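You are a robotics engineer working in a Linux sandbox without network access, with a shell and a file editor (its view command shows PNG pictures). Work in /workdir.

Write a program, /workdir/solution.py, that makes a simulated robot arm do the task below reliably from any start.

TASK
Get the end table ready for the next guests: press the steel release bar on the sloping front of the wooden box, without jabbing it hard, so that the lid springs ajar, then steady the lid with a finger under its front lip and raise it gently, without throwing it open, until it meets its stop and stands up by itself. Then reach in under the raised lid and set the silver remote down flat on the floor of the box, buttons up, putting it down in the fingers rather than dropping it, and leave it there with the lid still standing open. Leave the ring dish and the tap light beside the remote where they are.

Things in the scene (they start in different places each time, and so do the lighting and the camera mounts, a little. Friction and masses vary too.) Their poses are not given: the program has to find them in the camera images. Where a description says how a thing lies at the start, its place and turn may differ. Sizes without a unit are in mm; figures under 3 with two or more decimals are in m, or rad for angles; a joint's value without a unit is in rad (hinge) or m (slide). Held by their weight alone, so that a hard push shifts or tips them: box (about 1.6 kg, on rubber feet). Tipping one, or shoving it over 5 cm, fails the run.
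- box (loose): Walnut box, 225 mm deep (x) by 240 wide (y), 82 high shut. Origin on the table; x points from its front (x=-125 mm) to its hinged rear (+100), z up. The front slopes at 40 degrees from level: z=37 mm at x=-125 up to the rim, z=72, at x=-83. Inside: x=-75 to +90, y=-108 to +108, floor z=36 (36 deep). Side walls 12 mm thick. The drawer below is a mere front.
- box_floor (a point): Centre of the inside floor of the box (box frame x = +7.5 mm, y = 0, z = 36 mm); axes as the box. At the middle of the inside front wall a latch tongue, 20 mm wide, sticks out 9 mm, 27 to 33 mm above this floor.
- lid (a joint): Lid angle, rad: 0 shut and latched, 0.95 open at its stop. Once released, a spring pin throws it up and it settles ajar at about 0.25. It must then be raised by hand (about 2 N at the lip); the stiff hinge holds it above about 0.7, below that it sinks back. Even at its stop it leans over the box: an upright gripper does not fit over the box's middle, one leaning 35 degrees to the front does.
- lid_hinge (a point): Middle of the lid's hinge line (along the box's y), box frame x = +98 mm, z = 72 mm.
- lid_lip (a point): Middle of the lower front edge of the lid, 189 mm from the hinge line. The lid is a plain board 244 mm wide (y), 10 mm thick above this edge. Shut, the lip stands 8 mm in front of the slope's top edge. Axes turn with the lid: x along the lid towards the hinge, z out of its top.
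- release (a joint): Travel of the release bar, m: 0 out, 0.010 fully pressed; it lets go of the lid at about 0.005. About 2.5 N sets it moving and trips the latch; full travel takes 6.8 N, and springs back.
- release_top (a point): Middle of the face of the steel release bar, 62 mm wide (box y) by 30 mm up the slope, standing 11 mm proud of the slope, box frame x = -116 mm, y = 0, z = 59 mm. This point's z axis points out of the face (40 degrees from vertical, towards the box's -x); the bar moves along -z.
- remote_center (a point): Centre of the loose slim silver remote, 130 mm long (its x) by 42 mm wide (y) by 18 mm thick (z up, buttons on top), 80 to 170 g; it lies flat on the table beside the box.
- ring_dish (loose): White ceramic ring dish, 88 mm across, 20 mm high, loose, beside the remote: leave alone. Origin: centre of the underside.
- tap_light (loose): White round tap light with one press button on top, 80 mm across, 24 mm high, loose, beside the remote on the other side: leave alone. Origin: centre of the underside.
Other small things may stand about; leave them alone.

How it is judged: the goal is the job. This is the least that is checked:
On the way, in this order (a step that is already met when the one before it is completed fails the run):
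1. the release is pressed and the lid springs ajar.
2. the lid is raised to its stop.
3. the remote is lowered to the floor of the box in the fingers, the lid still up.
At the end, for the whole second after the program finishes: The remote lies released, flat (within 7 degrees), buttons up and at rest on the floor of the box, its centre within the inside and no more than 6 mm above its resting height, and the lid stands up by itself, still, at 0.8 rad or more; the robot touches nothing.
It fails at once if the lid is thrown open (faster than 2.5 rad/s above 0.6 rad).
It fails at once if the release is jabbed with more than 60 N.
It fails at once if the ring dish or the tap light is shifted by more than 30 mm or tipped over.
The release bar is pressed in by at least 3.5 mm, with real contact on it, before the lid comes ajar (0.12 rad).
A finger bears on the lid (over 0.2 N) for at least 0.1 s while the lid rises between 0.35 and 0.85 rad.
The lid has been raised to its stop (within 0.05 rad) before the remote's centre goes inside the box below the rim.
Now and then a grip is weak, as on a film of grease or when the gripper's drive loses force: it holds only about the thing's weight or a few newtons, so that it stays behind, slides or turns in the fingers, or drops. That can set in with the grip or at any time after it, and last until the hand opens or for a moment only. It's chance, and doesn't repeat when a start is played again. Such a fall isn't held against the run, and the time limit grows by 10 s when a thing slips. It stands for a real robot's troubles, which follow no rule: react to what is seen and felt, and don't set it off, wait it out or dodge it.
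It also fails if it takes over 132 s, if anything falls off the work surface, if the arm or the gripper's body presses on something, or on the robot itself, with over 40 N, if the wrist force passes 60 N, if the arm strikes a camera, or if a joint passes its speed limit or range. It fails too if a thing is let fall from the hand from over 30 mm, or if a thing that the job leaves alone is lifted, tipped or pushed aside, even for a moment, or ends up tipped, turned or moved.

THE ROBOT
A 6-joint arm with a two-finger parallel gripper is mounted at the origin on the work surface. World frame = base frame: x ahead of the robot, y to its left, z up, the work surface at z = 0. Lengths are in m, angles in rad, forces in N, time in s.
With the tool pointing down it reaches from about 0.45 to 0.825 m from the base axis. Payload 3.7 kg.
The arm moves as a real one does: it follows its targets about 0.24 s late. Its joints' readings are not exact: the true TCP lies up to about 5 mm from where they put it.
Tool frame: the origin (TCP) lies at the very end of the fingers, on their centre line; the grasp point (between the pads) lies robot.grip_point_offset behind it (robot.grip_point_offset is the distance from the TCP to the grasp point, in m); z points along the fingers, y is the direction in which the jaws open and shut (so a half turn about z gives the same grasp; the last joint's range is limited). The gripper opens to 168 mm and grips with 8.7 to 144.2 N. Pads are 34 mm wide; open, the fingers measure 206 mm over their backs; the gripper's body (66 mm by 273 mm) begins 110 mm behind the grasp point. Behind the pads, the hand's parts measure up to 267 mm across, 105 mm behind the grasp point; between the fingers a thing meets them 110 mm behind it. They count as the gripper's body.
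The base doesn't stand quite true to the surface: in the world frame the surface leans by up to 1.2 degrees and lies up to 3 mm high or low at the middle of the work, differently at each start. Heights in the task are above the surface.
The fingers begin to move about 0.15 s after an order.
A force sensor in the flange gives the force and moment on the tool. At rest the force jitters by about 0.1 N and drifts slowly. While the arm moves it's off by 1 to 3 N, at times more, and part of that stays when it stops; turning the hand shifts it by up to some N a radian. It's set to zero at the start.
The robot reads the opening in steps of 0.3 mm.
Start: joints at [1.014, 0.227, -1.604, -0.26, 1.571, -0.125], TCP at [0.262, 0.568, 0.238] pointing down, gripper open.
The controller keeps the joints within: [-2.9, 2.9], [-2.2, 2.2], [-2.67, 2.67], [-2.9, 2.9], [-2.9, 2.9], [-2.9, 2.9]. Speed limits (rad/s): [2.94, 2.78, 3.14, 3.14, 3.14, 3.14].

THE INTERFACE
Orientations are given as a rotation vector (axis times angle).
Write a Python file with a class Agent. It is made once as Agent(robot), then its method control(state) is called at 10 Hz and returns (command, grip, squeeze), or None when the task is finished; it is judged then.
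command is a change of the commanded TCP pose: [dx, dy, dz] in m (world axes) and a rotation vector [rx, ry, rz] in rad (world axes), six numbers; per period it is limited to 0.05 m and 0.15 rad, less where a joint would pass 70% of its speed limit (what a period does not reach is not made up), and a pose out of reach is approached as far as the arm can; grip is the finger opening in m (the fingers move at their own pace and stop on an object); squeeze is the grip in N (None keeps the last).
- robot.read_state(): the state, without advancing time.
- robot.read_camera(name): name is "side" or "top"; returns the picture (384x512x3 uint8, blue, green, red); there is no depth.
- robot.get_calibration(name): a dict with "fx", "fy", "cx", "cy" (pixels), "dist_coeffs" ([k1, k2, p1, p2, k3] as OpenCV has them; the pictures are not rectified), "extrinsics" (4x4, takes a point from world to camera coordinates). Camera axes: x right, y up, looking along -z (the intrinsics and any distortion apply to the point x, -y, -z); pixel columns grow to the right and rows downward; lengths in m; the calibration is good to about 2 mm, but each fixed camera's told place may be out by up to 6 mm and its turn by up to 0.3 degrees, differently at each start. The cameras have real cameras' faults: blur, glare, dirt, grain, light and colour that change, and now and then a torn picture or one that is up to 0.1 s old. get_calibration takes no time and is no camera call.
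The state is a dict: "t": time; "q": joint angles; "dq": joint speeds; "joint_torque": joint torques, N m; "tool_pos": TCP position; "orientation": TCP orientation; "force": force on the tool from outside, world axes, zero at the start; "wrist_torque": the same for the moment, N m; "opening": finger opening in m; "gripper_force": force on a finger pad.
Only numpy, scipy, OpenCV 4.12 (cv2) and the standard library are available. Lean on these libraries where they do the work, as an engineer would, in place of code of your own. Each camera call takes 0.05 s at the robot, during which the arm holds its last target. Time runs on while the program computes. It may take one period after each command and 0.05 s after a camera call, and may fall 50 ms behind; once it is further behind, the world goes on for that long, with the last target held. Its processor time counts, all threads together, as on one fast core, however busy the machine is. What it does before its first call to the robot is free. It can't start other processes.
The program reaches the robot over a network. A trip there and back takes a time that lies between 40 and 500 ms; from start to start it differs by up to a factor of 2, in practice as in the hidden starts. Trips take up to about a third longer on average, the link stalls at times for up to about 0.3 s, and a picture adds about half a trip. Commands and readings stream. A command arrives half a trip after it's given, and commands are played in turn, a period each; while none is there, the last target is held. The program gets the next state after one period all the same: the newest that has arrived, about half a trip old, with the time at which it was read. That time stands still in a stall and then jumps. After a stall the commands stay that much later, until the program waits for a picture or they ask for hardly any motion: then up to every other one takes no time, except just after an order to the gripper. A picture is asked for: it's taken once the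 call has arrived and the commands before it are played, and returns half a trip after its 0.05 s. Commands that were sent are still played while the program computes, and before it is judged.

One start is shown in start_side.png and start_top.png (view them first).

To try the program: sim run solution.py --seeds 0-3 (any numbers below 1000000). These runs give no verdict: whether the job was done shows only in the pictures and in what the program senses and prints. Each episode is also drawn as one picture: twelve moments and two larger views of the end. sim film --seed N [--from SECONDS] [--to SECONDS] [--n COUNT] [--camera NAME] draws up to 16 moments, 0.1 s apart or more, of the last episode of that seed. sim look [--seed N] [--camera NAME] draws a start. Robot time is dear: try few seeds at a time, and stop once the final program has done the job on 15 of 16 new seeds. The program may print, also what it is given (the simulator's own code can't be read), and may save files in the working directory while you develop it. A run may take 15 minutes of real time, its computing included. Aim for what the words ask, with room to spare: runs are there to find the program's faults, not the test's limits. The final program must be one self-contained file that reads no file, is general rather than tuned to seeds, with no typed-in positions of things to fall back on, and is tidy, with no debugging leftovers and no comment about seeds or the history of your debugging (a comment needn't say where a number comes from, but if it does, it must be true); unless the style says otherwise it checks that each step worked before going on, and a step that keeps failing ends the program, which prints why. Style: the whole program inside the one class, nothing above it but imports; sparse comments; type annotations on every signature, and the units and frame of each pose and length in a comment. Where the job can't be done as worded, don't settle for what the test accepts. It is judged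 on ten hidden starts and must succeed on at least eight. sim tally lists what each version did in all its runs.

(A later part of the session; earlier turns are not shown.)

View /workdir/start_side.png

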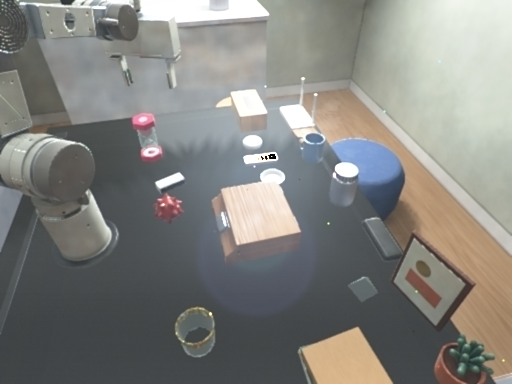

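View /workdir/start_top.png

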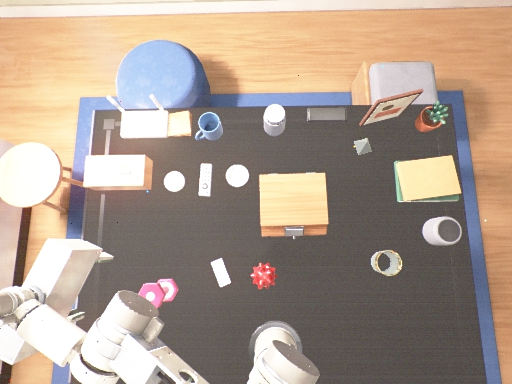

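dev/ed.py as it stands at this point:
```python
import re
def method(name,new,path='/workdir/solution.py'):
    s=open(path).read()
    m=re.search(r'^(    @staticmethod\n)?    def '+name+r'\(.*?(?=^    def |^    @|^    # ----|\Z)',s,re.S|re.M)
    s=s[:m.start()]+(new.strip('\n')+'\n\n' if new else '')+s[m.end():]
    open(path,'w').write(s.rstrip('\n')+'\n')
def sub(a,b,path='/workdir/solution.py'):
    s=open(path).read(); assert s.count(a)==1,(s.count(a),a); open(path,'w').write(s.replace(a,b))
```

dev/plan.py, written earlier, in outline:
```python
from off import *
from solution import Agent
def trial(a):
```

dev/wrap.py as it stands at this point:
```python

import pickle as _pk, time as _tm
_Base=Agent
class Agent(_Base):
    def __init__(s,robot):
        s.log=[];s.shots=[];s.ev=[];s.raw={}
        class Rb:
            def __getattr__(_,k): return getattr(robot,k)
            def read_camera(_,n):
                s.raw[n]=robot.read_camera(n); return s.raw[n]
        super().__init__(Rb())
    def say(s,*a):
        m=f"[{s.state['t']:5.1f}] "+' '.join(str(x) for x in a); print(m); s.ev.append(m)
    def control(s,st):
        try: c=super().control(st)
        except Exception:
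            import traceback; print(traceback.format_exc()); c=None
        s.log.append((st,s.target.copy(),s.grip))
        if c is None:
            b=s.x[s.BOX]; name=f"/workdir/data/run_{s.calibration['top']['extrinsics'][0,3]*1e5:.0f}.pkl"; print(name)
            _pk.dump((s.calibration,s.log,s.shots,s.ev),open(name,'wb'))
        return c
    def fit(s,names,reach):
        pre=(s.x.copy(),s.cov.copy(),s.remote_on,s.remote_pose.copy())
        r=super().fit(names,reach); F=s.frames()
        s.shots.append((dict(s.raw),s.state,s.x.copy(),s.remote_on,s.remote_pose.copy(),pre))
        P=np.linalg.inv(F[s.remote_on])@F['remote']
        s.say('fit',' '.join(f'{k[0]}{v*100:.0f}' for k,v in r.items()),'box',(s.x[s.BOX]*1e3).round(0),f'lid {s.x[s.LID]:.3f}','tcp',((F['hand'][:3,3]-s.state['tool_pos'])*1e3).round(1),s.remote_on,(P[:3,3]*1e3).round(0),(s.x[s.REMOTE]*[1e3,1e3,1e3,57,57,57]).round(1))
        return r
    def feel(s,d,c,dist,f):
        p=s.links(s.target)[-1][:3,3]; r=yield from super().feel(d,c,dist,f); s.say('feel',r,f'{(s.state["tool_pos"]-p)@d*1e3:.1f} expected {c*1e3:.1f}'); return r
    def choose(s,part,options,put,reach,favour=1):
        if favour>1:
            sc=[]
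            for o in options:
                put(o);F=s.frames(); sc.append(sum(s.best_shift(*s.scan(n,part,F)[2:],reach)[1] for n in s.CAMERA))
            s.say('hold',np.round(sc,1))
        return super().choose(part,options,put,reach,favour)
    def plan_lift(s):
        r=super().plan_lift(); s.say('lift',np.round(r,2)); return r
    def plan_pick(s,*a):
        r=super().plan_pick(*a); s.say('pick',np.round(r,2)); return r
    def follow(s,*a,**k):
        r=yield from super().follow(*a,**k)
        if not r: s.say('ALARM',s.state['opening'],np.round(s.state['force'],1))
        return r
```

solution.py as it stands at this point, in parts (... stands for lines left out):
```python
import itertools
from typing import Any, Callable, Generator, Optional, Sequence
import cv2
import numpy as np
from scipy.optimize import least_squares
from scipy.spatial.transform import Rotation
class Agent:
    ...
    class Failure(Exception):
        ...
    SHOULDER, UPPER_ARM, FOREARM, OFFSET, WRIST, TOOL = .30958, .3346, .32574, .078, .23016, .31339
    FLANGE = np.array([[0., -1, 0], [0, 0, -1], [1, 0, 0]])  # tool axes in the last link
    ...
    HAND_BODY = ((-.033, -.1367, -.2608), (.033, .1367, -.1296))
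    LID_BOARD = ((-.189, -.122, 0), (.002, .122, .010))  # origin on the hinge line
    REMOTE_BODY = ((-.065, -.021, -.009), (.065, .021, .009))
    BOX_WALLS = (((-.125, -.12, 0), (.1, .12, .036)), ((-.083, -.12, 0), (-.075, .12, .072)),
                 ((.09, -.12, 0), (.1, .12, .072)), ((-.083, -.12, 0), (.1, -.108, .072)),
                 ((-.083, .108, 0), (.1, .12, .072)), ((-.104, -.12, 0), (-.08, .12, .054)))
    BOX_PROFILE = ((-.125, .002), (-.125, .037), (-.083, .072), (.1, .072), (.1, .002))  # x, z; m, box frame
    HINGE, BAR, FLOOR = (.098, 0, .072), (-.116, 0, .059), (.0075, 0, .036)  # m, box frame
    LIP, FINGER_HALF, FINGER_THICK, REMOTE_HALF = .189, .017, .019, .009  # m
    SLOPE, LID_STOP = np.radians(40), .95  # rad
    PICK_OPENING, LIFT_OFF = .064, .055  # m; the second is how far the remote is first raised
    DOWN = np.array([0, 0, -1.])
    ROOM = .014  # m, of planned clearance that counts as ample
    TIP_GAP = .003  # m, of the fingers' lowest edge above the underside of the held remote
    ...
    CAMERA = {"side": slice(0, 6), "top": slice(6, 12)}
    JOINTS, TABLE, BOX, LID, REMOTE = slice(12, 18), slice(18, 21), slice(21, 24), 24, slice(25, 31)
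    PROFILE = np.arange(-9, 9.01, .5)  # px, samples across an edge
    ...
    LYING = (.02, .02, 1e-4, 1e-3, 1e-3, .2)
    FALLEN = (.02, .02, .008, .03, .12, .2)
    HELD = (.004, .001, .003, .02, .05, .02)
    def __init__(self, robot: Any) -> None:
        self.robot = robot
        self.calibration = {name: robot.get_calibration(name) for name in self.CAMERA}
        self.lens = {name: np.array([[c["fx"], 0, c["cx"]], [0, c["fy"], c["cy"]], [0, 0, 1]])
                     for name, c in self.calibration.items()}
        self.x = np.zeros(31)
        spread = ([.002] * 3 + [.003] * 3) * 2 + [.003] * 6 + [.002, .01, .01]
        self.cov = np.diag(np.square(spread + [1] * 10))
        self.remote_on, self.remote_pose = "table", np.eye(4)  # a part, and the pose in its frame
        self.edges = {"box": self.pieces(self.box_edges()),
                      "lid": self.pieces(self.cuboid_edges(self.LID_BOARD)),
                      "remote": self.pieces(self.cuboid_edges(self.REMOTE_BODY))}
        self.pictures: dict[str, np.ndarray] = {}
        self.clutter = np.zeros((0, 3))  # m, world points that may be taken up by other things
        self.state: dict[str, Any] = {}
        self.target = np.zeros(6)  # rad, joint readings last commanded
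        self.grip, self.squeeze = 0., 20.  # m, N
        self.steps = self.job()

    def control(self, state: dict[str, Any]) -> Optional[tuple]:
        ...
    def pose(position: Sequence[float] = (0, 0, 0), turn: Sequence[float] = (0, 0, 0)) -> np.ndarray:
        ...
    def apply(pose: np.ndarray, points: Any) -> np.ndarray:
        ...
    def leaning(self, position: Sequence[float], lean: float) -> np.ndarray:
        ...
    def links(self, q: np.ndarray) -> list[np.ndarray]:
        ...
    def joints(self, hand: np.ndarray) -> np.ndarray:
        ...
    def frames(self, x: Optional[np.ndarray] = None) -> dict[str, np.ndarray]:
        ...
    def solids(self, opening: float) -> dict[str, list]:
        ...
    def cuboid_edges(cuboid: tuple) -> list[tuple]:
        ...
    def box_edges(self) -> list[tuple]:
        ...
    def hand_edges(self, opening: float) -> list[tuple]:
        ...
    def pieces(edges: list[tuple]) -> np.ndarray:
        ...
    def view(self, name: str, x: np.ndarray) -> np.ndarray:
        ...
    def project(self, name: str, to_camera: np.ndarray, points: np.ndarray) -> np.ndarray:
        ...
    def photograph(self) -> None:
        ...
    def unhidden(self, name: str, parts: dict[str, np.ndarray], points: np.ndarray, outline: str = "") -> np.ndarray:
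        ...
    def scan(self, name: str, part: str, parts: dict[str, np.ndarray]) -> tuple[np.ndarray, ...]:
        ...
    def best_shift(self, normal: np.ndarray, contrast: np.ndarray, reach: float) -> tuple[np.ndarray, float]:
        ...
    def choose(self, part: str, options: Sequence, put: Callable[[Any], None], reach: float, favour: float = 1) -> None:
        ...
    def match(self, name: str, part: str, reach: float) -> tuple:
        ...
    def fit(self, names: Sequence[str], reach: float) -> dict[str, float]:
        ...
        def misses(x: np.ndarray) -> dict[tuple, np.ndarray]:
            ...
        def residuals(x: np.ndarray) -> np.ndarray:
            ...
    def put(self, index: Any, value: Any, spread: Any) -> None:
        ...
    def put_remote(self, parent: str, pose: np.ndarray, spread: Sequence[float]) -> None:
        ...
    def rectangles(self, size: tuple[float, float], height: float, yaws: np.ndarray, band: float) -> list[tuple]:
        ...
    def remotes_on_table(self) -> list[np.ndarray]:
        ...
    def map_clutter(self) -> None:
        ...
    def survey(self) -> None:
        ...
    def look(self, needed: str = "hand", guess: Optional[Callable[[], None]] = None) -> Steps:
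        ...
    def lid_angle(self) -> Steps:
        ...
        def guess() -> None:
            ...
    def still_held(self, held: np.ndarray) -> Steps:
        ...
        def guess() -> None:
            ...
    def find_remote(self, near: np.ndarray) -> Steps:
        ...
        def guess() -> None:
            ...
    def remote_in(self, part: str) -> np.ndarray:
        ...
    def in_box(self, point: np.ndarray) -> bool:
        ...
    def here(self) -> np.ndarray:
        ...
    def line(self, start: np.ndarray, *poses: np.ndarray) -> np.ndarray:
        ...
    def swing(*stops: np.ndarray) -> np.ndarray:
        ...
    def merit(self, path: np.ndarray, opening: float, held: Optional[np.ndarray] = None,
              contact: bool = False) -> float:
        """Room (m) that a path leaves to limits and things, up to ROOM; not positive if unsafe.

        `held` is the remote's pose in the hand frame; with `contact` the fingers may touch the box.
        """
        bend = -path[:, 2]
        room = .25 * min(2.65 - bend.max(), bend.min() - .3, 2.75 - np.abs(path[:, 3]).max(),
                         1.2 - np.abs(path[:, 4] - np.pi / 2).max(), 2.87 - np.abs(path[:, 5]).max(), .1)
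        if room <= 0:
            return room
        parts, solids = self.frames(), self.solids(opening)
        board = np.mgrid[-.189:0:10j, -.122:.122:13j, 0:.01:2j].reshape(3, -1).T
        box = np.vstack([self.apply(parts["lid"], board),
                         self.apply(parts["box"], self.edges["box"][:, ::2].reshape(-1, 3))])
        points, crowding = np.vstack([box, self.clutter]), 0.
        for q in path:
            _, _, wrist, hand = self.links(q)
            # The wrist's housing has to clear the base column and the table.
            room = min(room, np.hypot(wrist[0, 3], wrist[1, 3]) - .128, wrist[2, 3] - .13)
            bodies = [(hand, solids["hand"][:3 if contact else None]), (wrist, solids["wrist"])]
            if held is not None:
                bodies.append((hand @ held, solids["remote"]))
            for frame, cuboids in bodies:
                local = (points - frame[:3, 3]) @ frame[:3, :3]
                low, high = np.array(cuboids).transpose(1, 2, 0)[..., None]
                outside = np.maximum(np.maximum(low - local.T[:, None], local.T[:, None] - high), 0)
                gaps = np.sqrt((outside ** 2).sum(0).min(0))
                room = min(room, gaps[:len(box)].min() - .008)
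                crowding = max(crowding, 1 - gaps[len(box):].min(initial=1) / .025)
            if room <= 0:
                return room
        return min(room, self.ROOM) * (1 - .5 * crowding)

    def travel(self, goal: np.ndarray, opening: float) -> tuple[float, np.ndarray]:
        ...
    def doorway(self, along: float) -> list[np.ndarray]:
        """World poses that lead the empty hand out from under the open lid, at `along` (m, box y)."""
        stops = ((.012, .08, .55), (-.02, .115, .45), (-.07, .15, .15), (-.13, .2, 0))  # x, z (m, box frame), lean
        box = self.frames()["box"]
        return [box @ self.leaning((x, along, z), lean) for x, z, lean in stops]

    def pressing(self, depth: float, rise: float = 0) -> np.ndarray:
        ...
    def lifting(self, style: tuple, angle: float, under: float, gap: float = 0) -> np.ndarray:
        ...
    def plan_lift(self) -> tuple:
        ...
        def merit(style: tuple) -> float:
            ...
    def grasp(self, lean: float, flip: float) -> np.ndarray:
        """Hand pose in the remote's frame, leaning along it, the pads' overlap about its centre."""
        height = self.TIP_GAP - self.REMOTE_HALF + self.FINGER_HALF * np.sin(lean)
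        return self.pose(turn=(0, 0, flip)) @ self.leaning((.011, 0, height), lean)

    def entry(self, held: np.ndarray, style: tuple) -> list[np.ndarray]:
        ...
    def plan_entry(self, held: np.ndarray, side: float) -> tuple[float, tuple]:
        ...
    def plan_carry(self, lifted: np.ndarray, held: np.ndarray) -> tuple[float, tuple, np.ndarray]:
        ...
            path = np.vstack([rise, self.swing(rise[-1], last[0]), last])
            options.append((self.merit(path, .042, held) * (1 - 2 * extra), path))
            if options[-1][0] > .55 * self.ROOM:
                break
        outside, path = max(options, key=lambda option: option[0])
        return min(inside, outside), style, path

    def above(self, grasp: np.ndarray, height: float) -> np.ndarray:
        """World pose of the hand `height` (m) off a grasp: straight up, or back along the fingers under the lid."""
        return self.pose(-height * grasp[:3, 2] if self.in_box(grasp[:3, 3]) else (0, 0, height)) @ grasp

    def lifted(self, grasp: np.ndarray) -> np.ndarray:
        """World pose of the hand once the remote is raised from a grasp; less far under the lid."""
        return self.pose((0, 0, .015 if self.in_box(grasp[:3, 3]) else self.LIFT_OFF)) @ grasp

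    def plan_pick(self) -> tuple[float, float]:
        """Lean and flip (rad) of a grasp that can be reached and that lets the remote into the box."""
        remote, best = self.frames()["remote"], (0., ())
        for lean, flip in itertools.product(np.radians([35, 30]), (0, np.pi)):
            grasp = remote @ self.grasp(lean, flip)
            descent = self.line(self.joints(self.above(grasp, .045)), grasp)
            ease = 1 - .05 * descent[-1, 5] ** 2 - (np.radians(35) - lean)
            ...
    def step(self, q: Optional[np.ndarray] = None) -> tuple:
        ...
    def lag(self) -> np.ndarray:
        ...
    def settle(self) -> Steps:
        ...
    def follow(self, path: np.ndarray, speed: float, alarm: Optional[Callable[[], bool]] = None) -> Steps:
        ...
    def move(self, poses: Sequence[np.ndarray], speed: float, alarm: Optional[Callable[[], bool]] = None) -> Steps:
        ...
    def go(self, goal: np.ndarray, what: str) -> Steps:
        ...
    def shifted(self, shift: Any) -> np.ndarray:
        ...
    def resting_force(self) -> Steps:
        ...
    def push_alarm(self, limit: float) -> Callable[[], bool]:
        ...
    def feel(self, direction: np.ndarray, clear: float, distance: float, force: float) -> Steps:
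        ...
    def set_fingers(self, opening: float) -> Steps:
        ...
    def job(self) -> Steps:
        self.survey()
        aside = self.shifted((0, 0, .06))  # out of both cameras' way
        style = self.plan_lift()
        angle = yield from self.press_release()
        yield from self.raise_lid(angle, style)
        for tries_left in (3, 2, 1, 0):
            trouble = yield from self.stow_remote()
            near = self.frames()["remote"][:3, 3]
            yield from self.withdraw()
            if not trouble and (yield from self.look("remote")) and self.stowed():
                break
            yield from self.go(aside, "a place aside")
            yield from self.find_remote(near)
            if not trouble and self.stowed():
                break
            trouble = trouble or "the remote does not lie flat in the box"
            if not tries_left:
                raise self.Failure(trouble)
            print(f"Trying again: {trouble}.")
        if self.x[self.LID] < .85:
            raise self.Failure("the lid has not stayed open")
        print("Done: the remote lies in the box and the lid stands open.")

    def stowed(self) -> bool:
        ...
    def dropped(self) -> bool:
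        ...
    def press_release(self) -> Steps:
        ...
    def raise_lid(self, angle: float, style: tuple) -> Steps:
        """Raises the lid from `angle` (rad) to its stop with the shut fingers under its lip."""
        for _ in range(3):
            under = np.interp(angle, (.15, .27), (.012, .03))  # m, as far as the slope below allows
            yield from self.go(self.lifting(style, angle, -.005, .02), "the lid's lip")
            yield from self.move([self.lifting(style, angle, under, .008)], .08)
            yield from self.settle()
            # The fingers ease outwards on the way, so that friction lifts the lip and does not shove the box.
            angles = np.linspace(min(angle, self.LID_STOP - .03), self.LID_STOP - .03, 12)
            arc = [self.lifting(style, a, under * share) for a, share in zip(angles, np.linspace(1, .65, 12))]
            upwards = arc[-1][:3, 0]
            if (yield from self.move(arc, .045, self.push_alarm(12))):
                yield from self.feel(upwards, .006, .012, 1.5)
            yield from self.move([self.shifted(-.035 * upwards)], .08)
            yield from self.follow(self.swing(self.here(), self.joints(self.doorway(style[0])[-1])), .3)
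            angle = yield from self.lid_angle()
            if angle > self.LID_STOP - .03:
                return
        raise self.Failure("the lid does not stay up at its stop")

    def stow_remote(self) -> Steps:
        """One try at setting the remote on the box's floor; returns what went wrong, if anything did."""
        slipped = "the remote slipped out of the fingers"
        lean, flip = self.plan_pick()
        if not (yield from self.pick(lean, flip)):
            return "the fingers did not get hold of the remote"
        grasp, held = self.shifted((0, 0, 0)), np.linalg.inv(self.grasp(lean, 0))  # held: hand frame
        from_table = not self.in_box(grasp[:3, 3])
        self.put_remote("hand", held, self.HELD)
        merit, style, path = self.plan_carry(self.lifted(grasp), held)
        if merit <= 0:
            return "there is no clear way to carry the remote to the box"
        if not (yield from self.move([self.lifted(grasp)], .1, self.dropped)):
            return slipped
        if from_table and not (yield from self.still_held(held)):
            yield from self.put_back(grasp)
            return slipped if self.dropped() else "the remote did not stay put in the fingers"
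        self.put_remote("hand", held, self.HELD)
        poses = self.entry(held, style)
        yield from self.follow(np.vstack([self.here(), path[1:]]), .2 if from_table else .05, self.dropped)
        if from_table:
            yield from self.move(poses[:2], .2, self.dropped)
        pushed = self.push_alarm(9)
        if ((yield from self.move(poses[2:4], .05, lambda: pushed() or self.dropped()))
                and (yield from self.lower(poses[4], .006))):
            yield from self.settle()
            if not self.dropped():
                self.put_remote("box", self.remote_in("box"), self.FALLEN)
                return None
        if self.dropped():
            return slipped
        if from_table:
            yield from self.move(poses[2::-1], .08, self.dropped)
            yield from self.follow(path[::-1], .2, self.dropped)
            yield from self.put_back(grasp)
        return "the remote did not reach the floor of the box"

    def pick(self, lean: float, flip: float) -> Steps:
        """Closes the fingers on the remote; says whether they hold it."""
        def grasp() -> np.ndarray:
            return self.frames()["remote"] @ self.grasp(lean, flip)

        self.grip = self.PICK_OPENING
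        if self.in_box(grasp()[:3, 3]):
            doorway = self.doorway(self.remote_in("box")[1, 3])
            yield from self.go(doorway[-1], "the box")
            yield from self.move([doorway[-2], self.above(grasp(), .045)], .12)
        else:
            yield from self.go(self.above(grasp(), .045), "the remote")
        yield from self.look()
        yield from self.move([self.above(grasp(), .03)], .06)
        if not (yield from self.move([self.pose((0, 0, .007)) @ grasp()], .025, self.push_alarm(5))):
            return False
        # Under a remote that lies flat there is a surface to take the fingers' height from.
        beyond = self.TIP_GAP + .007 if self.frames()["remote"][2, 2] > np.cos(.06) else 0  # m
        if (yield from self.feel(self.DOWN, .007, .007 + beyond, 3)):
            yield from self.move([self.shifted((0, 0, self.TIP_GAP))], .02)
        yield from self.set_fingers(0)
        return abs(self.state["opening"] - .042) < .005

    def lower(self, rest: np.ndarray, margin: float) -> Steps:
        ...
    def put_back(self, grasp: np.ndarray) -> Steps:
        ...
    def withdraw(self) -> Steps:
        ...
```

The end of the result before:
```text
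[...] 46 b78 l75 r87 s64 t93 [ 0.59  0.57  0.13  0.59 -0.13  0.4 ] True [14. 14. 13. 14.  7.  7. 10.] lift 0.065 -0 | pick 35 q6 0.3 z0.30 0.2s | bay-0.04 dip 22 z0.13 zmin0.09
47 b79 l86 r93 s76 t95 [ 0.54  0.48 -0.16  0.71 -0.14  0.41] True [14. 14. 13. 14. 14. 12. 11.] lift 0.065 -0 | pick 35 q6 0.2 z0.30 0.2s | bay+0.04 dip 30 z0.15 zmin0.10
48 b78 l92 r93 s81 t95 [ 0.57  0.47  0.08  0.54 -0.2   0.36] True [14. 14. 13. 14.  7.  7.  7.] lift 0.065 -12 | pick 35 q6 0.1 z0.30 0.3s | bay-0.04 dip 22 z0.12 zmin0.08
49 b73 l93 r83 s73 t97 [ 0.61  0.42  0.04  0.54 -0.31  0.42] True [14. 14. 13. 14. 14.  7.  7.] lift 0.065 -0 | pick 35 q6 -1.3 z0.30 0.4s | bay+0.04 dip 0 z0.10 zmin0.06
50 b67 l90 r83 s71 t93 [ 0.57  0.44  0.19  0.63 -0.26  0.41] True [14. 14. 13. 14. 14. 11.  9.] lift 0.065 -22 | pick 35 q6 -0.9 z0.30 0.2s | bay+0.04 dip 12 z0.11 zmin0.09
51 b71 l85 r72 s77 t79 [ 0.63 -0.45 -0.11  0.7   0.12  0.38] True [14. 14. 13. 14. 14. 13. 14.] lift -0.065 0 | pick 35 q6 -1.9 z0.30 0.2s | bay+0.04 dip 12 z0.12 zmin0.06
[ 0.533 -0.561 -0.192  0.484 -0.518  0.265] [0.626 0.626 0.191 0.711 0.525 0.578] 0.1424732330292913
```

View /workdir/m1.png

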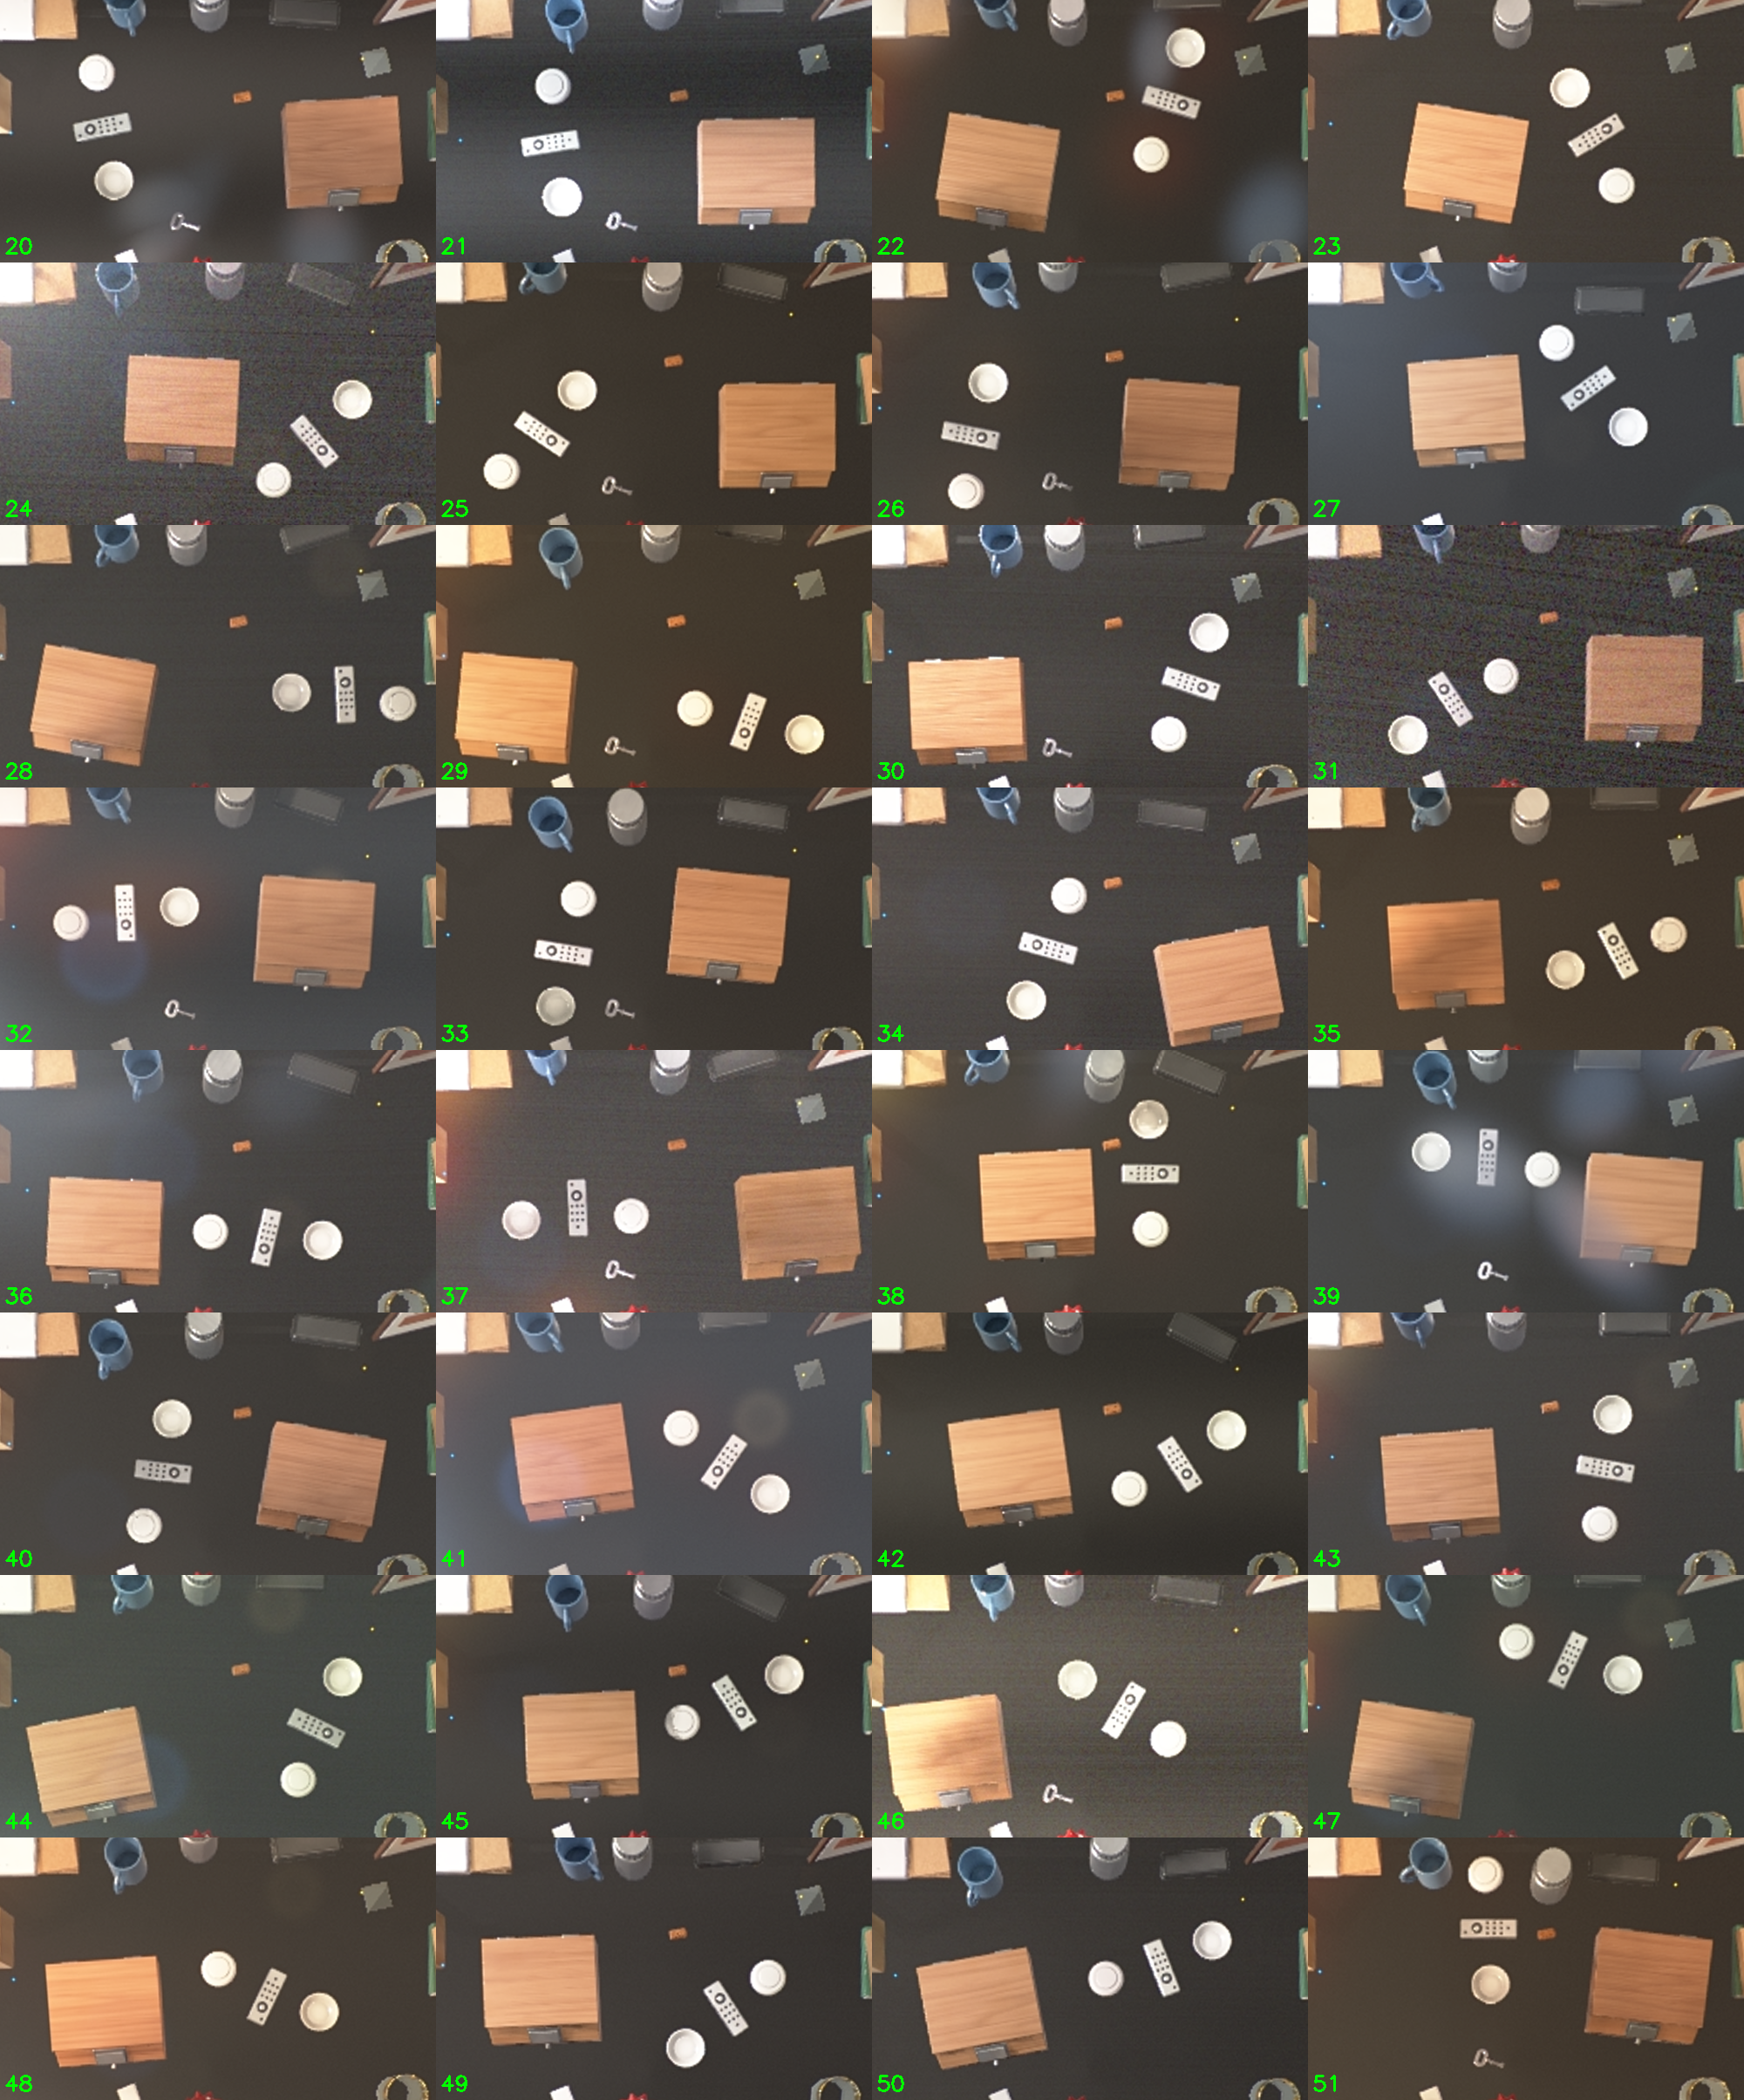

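```bash
cd /workdir/dev; python3 - <<'E'
from ed import *
method('swing','''
    def swing(self, start: np.ndarray, end: np.ndarray) -> np.ndarray:
        """Path straight between two sets of joint angles, raised wherever the TCP would sag."""
        path = np.linspace(start, end, int(np.abs(end - start).max() / .08) + 2)
        poses = [self.links(q)[-1] for q in path]
        for k, height in enumerate(np.linspace(poses[0][2, 3], poses[-1][2, 3], len(path))):
            if poses[k][2, 3] < height - 1e-6:
                poses[k][2, 3] = height
                path[k] = self.joints(poses[k])
        return path
''')
sub('''            if held is not None:
                bodies.append((hand @ held, solids["remote"]))
''','''            if held is not None:
                bodies.append((hand @ held, solids["remote"]))
                # It has to pass over the dish and the light.
                room = min(room, self.apply(to_table @ hand @ held, self.edges["remote"])[..., 2].min() - .028)
''')
sub("points, crowding = np.vstack([box, self.clutter]), 0.","points, to_table, crowding = np.vstack([box, self.clutter]), np.linalg.inv(parts[\"table\"]), 0.")
method('travel','''
    def raised(self, hand: np.ndarray, height: float, upright: bool) -> np.ndarray:
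        """A world pose of the hand brought up to at least `height` (m), and stood upright if asked."""
        position = (hand[0, 3], hand[1, 3], max(hand[2, 3], height))
        if upright:
            return self.pose(position, (0, 0, np.arctan2(hand[0, 1], -hand[1, 1]))) @ self.leaning((0, 0, 0), 0)
        return self.pose(position - hand[:3, 3]) @ hand

    def travel(self, goal: np.ndarray, opening: float) -> tuple[float, np.ndarray]:
        """Merit and path of the empty hand to a world pose, rising over things where it has to."""
        start, options = self.here(), []
        ends = self.links(start)[-1], goal
        near = np.linalg.norm(ends[0][:2, 3] - goal[:2, 3]) < .15
        for height, upright in itertools.product((0, .17, .3) if near else (.22, .3, .36), (False, True)):
            up, down = (self.raised(end, height, upright) for end in ends)
            rise, fall = self.line(start, up), self.line(self.joints(goal), down)[::-1]
            path = np.vstack([rise, self.swing(rise[-1], fall[0]), fall])
            options.append((self.merit(path, opening), path))
            if options[-1][0] > .8 * self.ROOM:
                break
        return max(options, key=lambda option: option[0] - 2e-5 * len(option[1]))
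''')
sub("stops = ((.012, .08, .55), (-.02, .115, .45), (-.07, .15, .15), (-.13, .2, 0))","stops = ((.015, .08, .54), (-.018, .105, .38), (-.06, .135, .12), (-.12, .2, 0))")
sub("self.leaning((.011, 0, height), lean)","self.leaning((.019 * np.sin(lean), 0, height), lean)")
method('above','''
    def above(self, grasp: np.ndarray, height: float) -> np.ndarray:
        """World pose of the hand `height` (m) off a grasp (a world pose)."""
        if self.in_box(grasp[:3, 3]):
            return self.pose(-height * grasp[:3, 2]) @ grasp
        # Near the base the arm can only rise by also moving outwards, here along the remote.
        reach, along = np.hypot(grasp[0, 3], grasp[1, 3]), np.cross(grasp[:3, 1], self.DOWN)
        outwards = .5 * (reach < .55) * (along @ grasp[:3, 3]) / reach * along
        return self.pose(height * (outwards - self.DOWN)) @ grasp
''')
method('lifted','''
    def lifted(self, grasp: np.ndarray) -> np.ndarray:
        """World pose of the hand once the remote is raised from a grasp; less far under the lid."""
        return self.pose((0, 0, .015)) @ grasp if self.in_box(grasp[:3, 3]) else self.above(grasp, self.LIFT_OFF)
''')
method('plan_pick','''
    def plan_pick(self) -> Optional[tuple[float, float]]:
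        """Lean and flip (rad) of a grasp that can be reached and that lets the remote into the box."""
        remote, best, choice = self.frames()["remote"], .002, None
        for lean, flip in itertools.product(np.radians([35, 30]), (0, np.pi)):
            grasp = remote @ self.grasp(lean, flip)
            descent = self.line(self.joints(self.above(grasp, .045)), grasp)
            ease = 1 - .05 * descent[-1, 5] ** 2 - (np.radians(35) - lean)
            merit = ease * self.merit(descent, self.PICK_OPENING, contact=True)
            if merit > best:
                merit = min(merit, ease * self.plan_carry(self.lifted(grasp), np.linalg.inv(self.grasp(lean, 0)))[0])
            if merit > best:
                best, choice = merit, (lean, flip)
        return choice

    def plan_turn(self) -> tuple[float, float]:
        """Flip of an upright grasp, and the least turn (rad) of the remote that makes it fit for a pick."""
        lying, remote = self.remote_pose, self.frames()["remote"]
        for turn in () if self.in_box(remote[:3, 3]) else (.5, -.5, 1, -1, 1.5, -1.5):
            self.remote_pose = lying @ self.pose(turn=(0, 0, turn))
            helps = self.plan_pick()
            self.remote_pose = lying
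            for flip in (0, np.pi) if helps else ():
                path = self.line(self.joints(remote @ self.grasp(0, flip)), remote @ self.grasp(0, flip + turn))
                if abs(path[0, 5]) < 1.7 and self.merit(path, self.PICK_OPENING) > 0:
                    return flip, turn
        raise self.Failure("no grasp of the remote is within reach and clear of the box")
''')
sub('''        lean, flip = self.plan_pick()
        if not (yield from self.pick(lean, flip)):
            return "the fingers did not get hold of the remote"
''','''        choice = self.plan_pick()
        if not choice and (yield from self.turn_remote()):
            choice = self.plan_pick()
        if not choice:
            return "the remote could not be turned to where it can be taken"
        lean, flip = choice
        if not (yield from self.pick(lean, flip)):
            return "the fingers did not get hold of the remote"
''')
sub('''    def pick(self, lean''','''    def turn_remote(self) -> Steps:
        """Turns the remote on the spot with an upright hand; says whether that worked."""
        flip, turn = self.plan_turn()
        if not (yield from self.pick(0, flip)):
            return False
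        self.remote_pose = self.remote_pose @ self.pose(turn=(0, 0, turn))
        grasp, up = self.shifted((0, 0, 0)), self.pose((0, 0, .012))
        turned = grasp @ self.pose(turn=(0, 0, -turn))
        yield from self.move([up @ grasp], .05)
        yield from self.move([up @ turned], .1)
        if not (yield from self.lower(turned, .003)) or self.dropped():
            return False
        yield from self.withdraw()
        return True

    def pick(self, lean''')
sub('''            yield from self.follow(self.swing(self.here(), self.joints(self.doorway(style[0])[-1])), .3)
''','''            yield from self.go(self.doorway(style[0])[-1], "the front of the box")
''')
sub('''        yield from self.move([self.above(grasp(), .03)], .06)
        if not (yield from self.move([self.pose((0, 0, .007)) @ grasp()], .025, self.push_alarm(5))):
            return False
''','''        # After a fall the fingers may come down on a neighbour, so they feel their way from higher up.
        start = .028 if self.fallen else .007  # m
        yield from self.move([self.above(grasp(), .04), self.pose((0, 0, .028)) @ grasp()], .06)
        if not (yield from self.move([self.pose((0, 0, start)) @ grasp()], .025, self.push_alarm(5))):
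            return False
''')
sub('''beyond = self.TIP_GAP + .007 if''','''beyond = self.TIP_GAP + .008 if''')
sub('''        if (yield from self.feel(self.DOWN, .007, .007 + beyond, 3)):
''','''        if (yield from self.feel(self.DOWN, start, start + beyond, 2.5)):
            if self.shifted((0, 0, 0))[2, 3] > grasp()[2, 3] + .008:
                return False
''')
sub('''        self.edges = {"box"''','''        self.fallen = False  # whether the remote has landed away from where it lay
        self.edges = {"box"''')
sub('''            trouble = yield from self.stow_remote()
''','''            lay = self.frames()["remote"][:3, 3]
            trouble = yield from self.stow_remote()
''')
sub('''            if not trouble and self.stowed():
                break
''','''            self.fallen |= np.linalg.norm(self.frames()["remote"][:3, 3] - lay) > .015
            if not trouble and self.stowed():
                break
''')
sub("r=super().plan_pick(*a); s.say('pick',np.round(r,2))","r=super().plan_pick(*a); s.say('pick',r and np.round(r,2))",'wrap.py')
E
cat > rnd.py <<'E'
from plan import *
from multiprocessing import Pool
def cyl(x,y,r,h): 
    t=np.linspace(0,6.28,16); return np.vstack([np.c_[x+k*r*np.cos(t),y+k*r*np.sin(t),0*t+z] for z in np.linspace(.03,h,5) for k in(.4,1)])
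REAL={'glass':cyl(.311,-.398,.05,.09),'hour':cyl(.223,.404,.048,.18),'ball':cyl(.267,.039,.035,.088),'jar':cyl(.842,.01,.042,.131),'mug':cyl(.822,.234,.045,.097),'spk':cyl(.42,-.6,.055,.13)}
def gap(a,path,op=.064):
    S=a.solids(op); out={k:1 for k in REAL}
    for q in path:
        u,f,w,h=a.links(q)
        for k,P in REAL.items():
            for T,C in((h,S['hand']),(w,S['wrist']),(f,S['fore'])):
                L=(P-T[:3,3])@T[:3,:3]
                for lo,hi in C: out[k]=min(out[k],np.linalg.norm(np.maximum(np.maximum(lo-L,L-hi),0),axis=1).min())
    return out
def full(a):
    ms={};paths=[];a.target=Q0.copy();a.x[a.LID]=0;info=''
    def go(n,g,op):
        m,p=a.travel(g,op);ms[n]=m;paths.append(p);a.target=p[-1]
    def mv(n,poses,op,contact=True):
        p=a.line(a.target,*poses);ms[n]=a.merit(p,op,contact=contact);paths.append(p);a.target=p[-1]
    try:
        st=a.plan_lift(); go('bar',a.pressing(-.012,.03),0); mv('press',[a.pressing(.01),a.pressing(-.015,.03)],0)
        a.x[a.LID]=.25; go('lip',a.lifting(st,.25,-.005,.02),0); a.x[a.LID]=0
        mv('arc',[a.lifting(st,.25,.027,.008)]+[a.lifting(st,t,.024) for t in(.25,.5,.75,.95)]+[a.lifting(st,.95,.02,.035)],0)
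        a.x[a.LID]=.95; go('door',a.doorway(st[0])[-1],0)
        t=time.time(); c=a.plan_pick()
        if not c:
            f,tu=a.plan_turn(); info+=f'TURN {tu} '
            go('turn',a.above(a.frames()['remote']@a.grasp(0,f),.045),.064)
            a.target=a.joints(a.pose((0,0,.04))@a.frames()['remote']@a.grasp(0,f+tu))
            a.remote_pose=a.remote_pose@a.pose(turn=(0,0,tu)); c=a.plan_pick()
        t=time.time()-t
        g=a.frames()['remote']@a.grasp(*c); go('pick',a.above(g,.045),.064); mv('down',[g,a.lifted(g)],.064)
        held=np.linalg.inv(a.grasp(c[0],0)); m,s,p=a.plan_carry(a.lifted(g),held); ms['carry']=m; paths.append(p); a.target=p[-1]
        z=max(a.links(q)[-1][2,3] for q in p)
        e=a.entry(held,s); mv('entry',e,.042); mv('out',a.doorway(s[1]),.064,False)
        go('aside',a.pose((0,0,.06))@a.links(Q0)[-1],.064); paths.pop()
        info+=f'lean {np.degrees(c[0]):.0f} z{z:.2f} {t:.1f}s'
    except a.Failure as e: ms['fail']=-1; info+=str(e)
    return ms,gap(a,np.vstack(paths)[::2]) if paths else {},info
def one(i):
    r=np.random.default_rng(i); a=load(int(r.choice([0,5,8,12,21,30,33])))
    while 1:
        s=r.choice([-1,1]); R,az=r.uniform(.525,.635),s*r.uniform(.13,.63); b=R*np.array([np.cos(az),np.sin(az)]); yaw=r.uniform(-.2,.2)
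        R2,az2=r.uniform(.47,.72),-s*r.uniform(.1,.53); p=R2*np.array([np.cos(az2),np.sin(az2)]); y2=r.uniform(-1.57,1.57)
        n=np.array([-np.sin(y2),np.cos(y2)]); ax=np.array([n[1],-n[0]])
        if min(np.abs(p+k*.125*n-b).max() for k in(-1,1))>.2 and np.linalg.norm(p-b)>.26 and min(np.abs(p+k*.065*ax-b).max() for k in(-1,1))>.18: break
    a.x[:]=0; a.x[a.BOX]=(*b,yaw); a.put_remote('table',a.pose((*p,.009),(0,0,y2)),a.LYING)
    C=a.clutter; a.clutter=C[(np.abs(C[:,:2]-b).max(1)>.15)&(np.linalg.norm(C[:,:2]-p,axis=1)>.18)]
    return (i,np.round([R,az,yaw,R2,az2,y2],2))+full(a)
def cap(k):
    a=load(k); return (f'cap{k}',a.x[a.BOX].round(2))+full(a)
if __name__=='__main__':
    with Pool(4) as P: res=P.map(cap,range(52))+P.map(one,range(int(sys.argv[1])))
    for i,l,ms,g,info in res:
        if min(ms.values())<=0 or 'TURN' in info or (g and min(g.values())<.012): print(i,l,{k:round(v*1e3) for k,v in ms.items() if v<.003},{k:round(v*1e3) for k,v in g.items() if v<.012},info)
    print('bad',sum(min(r[2].values())<=0 for r in res),'high',sum('z0.2' in r[4] or 'z0.3' in r[4] for r in res),'of',len(res))
E
cd ..; time OMP_NUM_THREADS=1 python3 dev/rnd.py 300
```

```text
cap5 [ 0.51 -0.29 -0.08] {} {'glass': 4} lean 35 z0.12 0.4s
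cap8 [0.46 0.34 0.11] {} {'hour': 0} lean 30 z0.12 0.2s
cap13 [ 0.58 -0.11 -0.1 ] {} {'ball': 6} lean 35 z0.12 0.2s
cap30 [0.48 0.27 0.04] {} {'hour': 0} lean 35 z0.13 0.6s
cap34 [ 0.45 -0.28  0.18] {} {'glass': 0} lean 30 z0.27 0.5s
cap36 [ 0.49  0.25 -0.04] {} {} TURN 0.5 lean 35 z0.13 0.8s
cap37 [ 0.51 -0.31  0.09] {} {'glass': 7} lean 30 z0.13 0.2s
cap44 [0.47 0.28 0.19] {} {'hour': 0} lean 35 z0.13 0.5s
cap46 [0.49 0.32 0.13] {} {'hour': 11, 'ball': 0} lean 35 z0.13 0.3s
cap48 [0.51 0.25 0.08] {} {'ball': 7} lean 35 z0.12 0.4s
cap50 [0.52 0.24 0.19] {} {'hour': 8} lean 35 z0.12 0.3s
cap51 [ 0.56 -0.27 -0.11] {} {'jar': 0} lean 35 z0.12 0.2s
2 [ 0.56 -0.54 -0.16  0.62  0.41 -0.98] {} {'glass': 0} lean 35 z0.12 0.2s
3 [ 0.55 -0.53  0.03  0.49  0.29 -0.07] {} {'glass': 0} lean 30 z0.12 0.3s
4 [ 0.58  0.62 -0.17  0.62 -0.26  0.95] {} {'hour': 10} lean 35 z0.13 0.3s
5 [ 0.61  0.39 -0.09  0.48 -0.26 -0.29] {} {} TURN 0.5 lean 35 z0.10 1.8s
9 [ 0.56  0.43  0.11  0.65 -0.49  1.13] {} {'hour': 7} lean 35 z0.12 0.5s
10 [ 0.55  0.54 -0.14  0.6  -0.16  0.59] {} {'hour': 11} lean 35 z0.13 0.3s
14 [ 0.56  0.48  0.14  0.63 -0.34  0.82] {} {'hour': 1} lean 35 z0.12 0.6s
15 [ 0.58 -0.62  0.11  0.68  0.34  1.39] {} {'glass': 0} lean 35 z0.14 0.3s
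16 [ 0.53 -0.53 -0.13  0.64  0.17  0.6 ] {} {'glass': 0} lean 30 z0.12 0.5s
31 [ 0.53  0.47 -0.01  0.64 -0.12 -1.41] {} {'hour': 4} lean 35 z0.13 0.2s
33 [ 0.59 -0.58 -0.1   0.62  0.25  0.81] {} {'glass': 0} lean 35 z0.12 0.7s
35 [ 0.58 -0.6   0.18  0.49  0.1  -0.15] {} {'glass': 0} lean 30 z0.12 0.1s
36 [ 0.57 -0.58 -0.04  0.64  0.32  0.11] {} {'glass': 0} lean 30 z0.12 0.2s
38 [ 0.55 -0.49  0.05  0.7   0.12  1.05] {} {'glass': 5} lean 35 z0.14 0.2s
39 [ 0.58  0.2  -0.08  0.61 -0.44 -1.1 ] {} {'ball': 9} lean 35 z0.11 0.3s
42 [ 0.57  0.56  0.08  0.49 -0.52  0.82] {} {'hour': 7} lean 35 z0.12 0.6s
46 [ 0.58  0.5   0.15  0.59 -0.44 -1.4 ] {} {'hour': 9} lean 35 z0.12 0.3s
48 [ 0.59 -0.39  0.08  0.63  0.47  0.28] {} {'ball': 12} lean 30 z0.11 0.4s
54 [ 0.63 -0.6  -0.01  0.65  0.16 -1.03] {} {'glass': 3} lean 35 z0.12 0.3s
56 [ 0.53  0.62  0.09  0.61 -0.2   0.33] {} {'hour': 0} lean 35 z0.13 0.2s
58 [ 0.58 -0.59  0.01  0.54  0.51 -0.25] {} {'glass': 0} lean 35 z0.13 0.2s
59 [ 0.54  0.6  -0.03  0.65 -0.15  0.02] {} {'hour': 0, 'ball': 1} lean 35 z0.14 0.3s
63 [ 0.57 -0.62 -0.    0.59  0.18 -0.39] {} {'glass': 0, 'ball': 0} lean 35 z0.13 0.2s
69 [ 0.58  0.56  0.09  0.59 -0.45  0.14] {} {'hour': 11} lean 35 z0.12 0.2s
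72 [ 0.56  0.61  0.16  0.56 -0.39 -0.15] {} {'hour': 0} lean 35 z0.13 0.2s
75 [ 0.54 -0.46  0.07  0.7   0.42  1.34] {} {'glass': 12} lean 35 z0.13 0.2s
79 [ 0.53  0.59 -0.19  0.49 -0.15 -0.07] {} {'hour': 0} lean 30 z0.13 0.2s
81 [ 0.55 -0.59  0.04  0.58  0.32 -0.11] {} {'glass': 0, 'ball': 0} lean 35 z0.13 0.3s
97 [ 0.57  0.39  0.19  0.51 -0.42 -1.47] {} {'hour': 11} lean 30 z0.11 0.8s
98 [ 0.57 -0.6   0.07  0.61  0.22 -1.49] {} {'glass': 0} lean 35 z0.13 0.5s
99 [ 0.59  0.39  0.19  0.62 -0.34 -0.67] {} {'ball': 2} lean 35 z0.11 0.3s
101 [ 0.56  0.52  0.04  0.54 -0.5   1.16] {} {'hour': 10} lean 35 z0.13 0.5s
102 [ 0.59 -0.54 -0.08  0.64  0.3   1.23] {} {'glass': 5} lean 35 z0.12 0.3s
107 [ 0.54 -0.54 -0.11  0.53  0.12 -1.23] {} {'glass': 0} lean 35 z0.13 0.2s
113 [ 0.54 -0.2   0.04  0.58  0.53 -0.01] {} {'ball': 11} lean 35 z0.12 0.2s
114 [ 0.54  0.35  0.08  0.62 -0.38 -0.2 ] {} {'hour': 11} lean 35 z0.13 0.2s
116 [ 0.62 -0.61  0.18  0.6   0.36 -0.63] {} {'glass': 9} lean 35 z0.12 0.4s
118 [ 0.57 -0.57 -0.17  0.67  0.39 -0.23] {} {'glass': 0} lean 35 z0.12 0.2s
121 [ 0.56  0.54  0.03  0.62 -0.44 -0.17] {} {'hour': 3} lean 35 z0.13 0.2s
129 [ 0.55 -0.58  0.16  0.66  0.44  1.29] {} {'glass': 0} lean 35 z0.14 0.6s
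135 [ 0.56  0.58  0.19  0.53 -0.18  1.28] {} {'hour': 0} lean 35 z0.12 0.4s
136 [ 0.53 -0.19 -0.05  0.68  0.32  1.4 ] {} {'mug': 7} lean 35 z0.13 0.2s
145 [ 0.55  0.57 -0.12  0.69 -0.39 -0.72] {} {'hour': 8} lean 35 z0.14 0.2s
156 [ 0.53 -0.18 -0.17  0.53  0.42  1.36] {'fail': -1000} {} the lid's lip is out of the arm's reach
163 [ 0.53  0.41  0.12  0.53 -0.32 -0.41] {} {'hour': 0} lean 35 z0.13 0.3s
167 [ 0.6  -0.42 -0.14  0.67  0.26 -0.4 ] {} {'mug': 5} lean 35 z0.13 0.4s
168 [ 0.53 -0.54  0.12  0.62  0.25 -1.28] {} {'glass': 1} lean 30 z0.13 0.5s
170 [ 0.63  0.56  0.19  0.52 -0.52 -1.48] {} {'glass': 11} lean 35 z0.12 0.5s
176 [ 0.54  0.6   0.15  0.68 -0.25  1.  ] {} {'hour': 0} lean 35 z0.13 0.5s
178 [ 0.54 -0.25  0.1   0.7   0.2   1.38] {} {'mug': 10} lean 30 z0.12 0.3s
179 [ 0.63  0.61 -0.15  0.65 -0.16 -0.56] {} {'hour': 11, 'ball': 2} lean 35 z0.27 0.3s
184 [ 0.59 -0.57  0.09  0.67  0.2  -0.34] {} {'glass': 0} lean 35 z0.13 0.2s
188 [ 0.6  -0.55  0.04  0.65  0.29  0.57] {} {'glass': 8} lean 30 z0.12 0.3s
190 [ 0.53  0.63  0.06  0.62 -0.48  0.36] {} {'hour': 0} lean 35 z0.13 0.2s
193 [ 0.55  0.48 -0.15  0.49 -0.33 -0.05] {} {} TURN 0.5 lean 30 z0.12 2.2s
195 [ 0.53 -0.52 -0.08  0.62  0.17 -1.05] {} {'glass': 0} lean 35 z0.13 0.2s
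196 [ 0.57  0.49  0.17  0.5  -0.11 -1.33] {} {'hour': 0} lean 35 z0.12 0.6s
202 [ 0.57 -0.54  0.07  0.55  0.29  0.2 ] {} {'glass': 5} lean 30 z0.12 0.5s
205 [ 0.55  0.54 -0.12  0.57 -0.16 -0.12] {} {'hour': 12, 'ball': 6} lean 35 z0.13 0.3s
206 [ 0.57  0.63 -0.07  0.69 -0.15  1.09] {} {'hour': 1} lean 35 z0.13 0.3s
207 [ 0.58 -0.57  0.03  0.67  0.31  1.07] {} {'glass': 0} lean 35 z0.13 0.3s
210 [ 0.6   0.34  0.05  0.47 -0.34 -0.28] {} {} TURN 0.5 lean 35 z0.10 1.0s
215 [ 0.53  0.63  0.14  0.6  -0.13 -0.14] {} {'hour': 0, 'ball': 0} lean 35 z0.13 0.2s
219 [ 0.56  0.54  0.19  0.53 -0.45 -1.44] {} {'hour': 0} lean 35 z0.12 0.4s
220 [ 0.54  0.58  0.17  0.55 -0.43  0.27] {} {'hour': 0} lean 35 z0.13 0.2s
221 [ 0.55 -0.58  0.07  0.55  0.48 -0.63] {} {'glass': 0} lean 35 z0.13 0.2s
223 [ 0.57  0.47 -0.08  0.64 -0.19 -0.32] {} {'ball': 12} lean 30 z0.13 0.3s
225 [ 0.57  0.63 -0.11  0.63 -0.49 -0.32] {} {'hour': 4} lean 35 z0.13 0.2s
226 [ 0.6   0.61  0.13  0.62 -0.15 -0.13] {} {'hour': 12, 'ball': 0} lean 35 z0.12 0.2s
230 [ 0.58 -0.59  0.2   0.57  0.5   1.53] {} {'glass': 0} lean 35 z0.13 0.6s
235 [ 0.53 -0.16 -0.16  0.69  0.25  1.06] {'fail': -1000} {} the lid's lip is out of the arm's reach
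236 [ 0.56  0.59  0.09  0.57 -0.36 -1.22] {} {'hour': 0} lean 35 z0.13 0.3s
237 [ 0.55  0.51  0.06  0.66 -0.41  0.1 ] {} {'hour': 4} lean 35 z0.13 0.2s
238 [ 0.62 -0.61  0.04  0.68  0.38  0.47] {} {'glass': 0} lean 30 z0.27 0.4s
239 [ 0.55 -0.49 -0.04  0.69  0.21 -0.47] {} {'glass': 7} lean 35 z0.13 0.2s
241 [ 0.56 -0.5  -0.03  0.53  0.32 -1.34] {} {'glass': 4} lean 35 z0.13 0.6s
246 [ 0.56 -0.52  0.09  0.66  0.19  1.07] {} {'glass': 4} lean 35 z0.14 0.3s
253 [ 0.55  0.48  0.14  0.54 -0.41  0.74] {} {'hour': 0} lean 35 z0.12 0.6s
254 [ 0.58 -0.5  -0.13  0.61  0.3   1.23] {} {'glass': 8} lean 35 z0.12 0.3s
258 [ 0.62 -0.51 -0.15  0.61  0.48  0.31] {} {'ball': 12} lean 30 z0.10 0.2s
260 [ 0.6   0.48 -0.16  0.6  -0.13  0.01] {} {'ball': 0} lean 35 z0.27 0.3s
261 [ 0.59 -0.57 -0.13  0.66  0.43 -0.51] {} {'glass': 0} lean 35 z0.12 0.2s
262 [ 0.59  0.57  0.12  0.69 -0.12 -0.52] {} {'hour': 11} lean 30 z0.12 0.3s
265 [ 0.53 -0.53  0.09  0.67  0.18 -1.44] {} {'glass': 0, 'mug': 3} lean 35 z0.14 0.3s
266 [ 0.58 -0.59 -0.09  0.55  0.25 -0.53] {} {'glass': 0} lean 35 z0.12 0.2s
268 [ 0.58  0.59  0.04  0.69 -0.41  0.18] {} {'hour': 10} lean 35 z0.12 0.1s
274 [ 0.55  0.36  0.15  0.61 -0.38 -1.42] {} {'hour': 4} lean 35 z0.12 0.4s
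276 [ 0.59 -0.58 -0.04  0.66  0.25  0.6 ] {} {'glass': 0} lean 30 z0.12 0.5s
282 [ 0.54  0.49  0.08  0.5  -0.42 -1.17] {} {'hour': 0} lean 35 z0.13 0.4s
284 [ 0.53  0.43  0.17  0.56 -0.35  0.49] {} {'hour': 0} lean 35 z0.12 0.6s
285 [ 0.55 -0.61 -0.18  0.55  0.49 -0.79] {} {'glass': 0} lean 35 z0.13 0.2s
288 [ 0.57  0.59  0.15  0.52 -0.15 -0.38] {} {'hour': 0} lean 30 z0.12 0.4s
291 [ 0.58 -0.5  -0.18  0.61  0.12 -0.91] {} {'glass': 6} lean 35 z0.12 0.6s
295 [ 0.53 -0.61  0.16  0.52  0.24 -0.21] {} {'glass': 0} lean 30 z0.13 0.3s
bad 2 high 6 of 352

real	2m36.517s
user	9m42.970s
sys	0m3.500s
```

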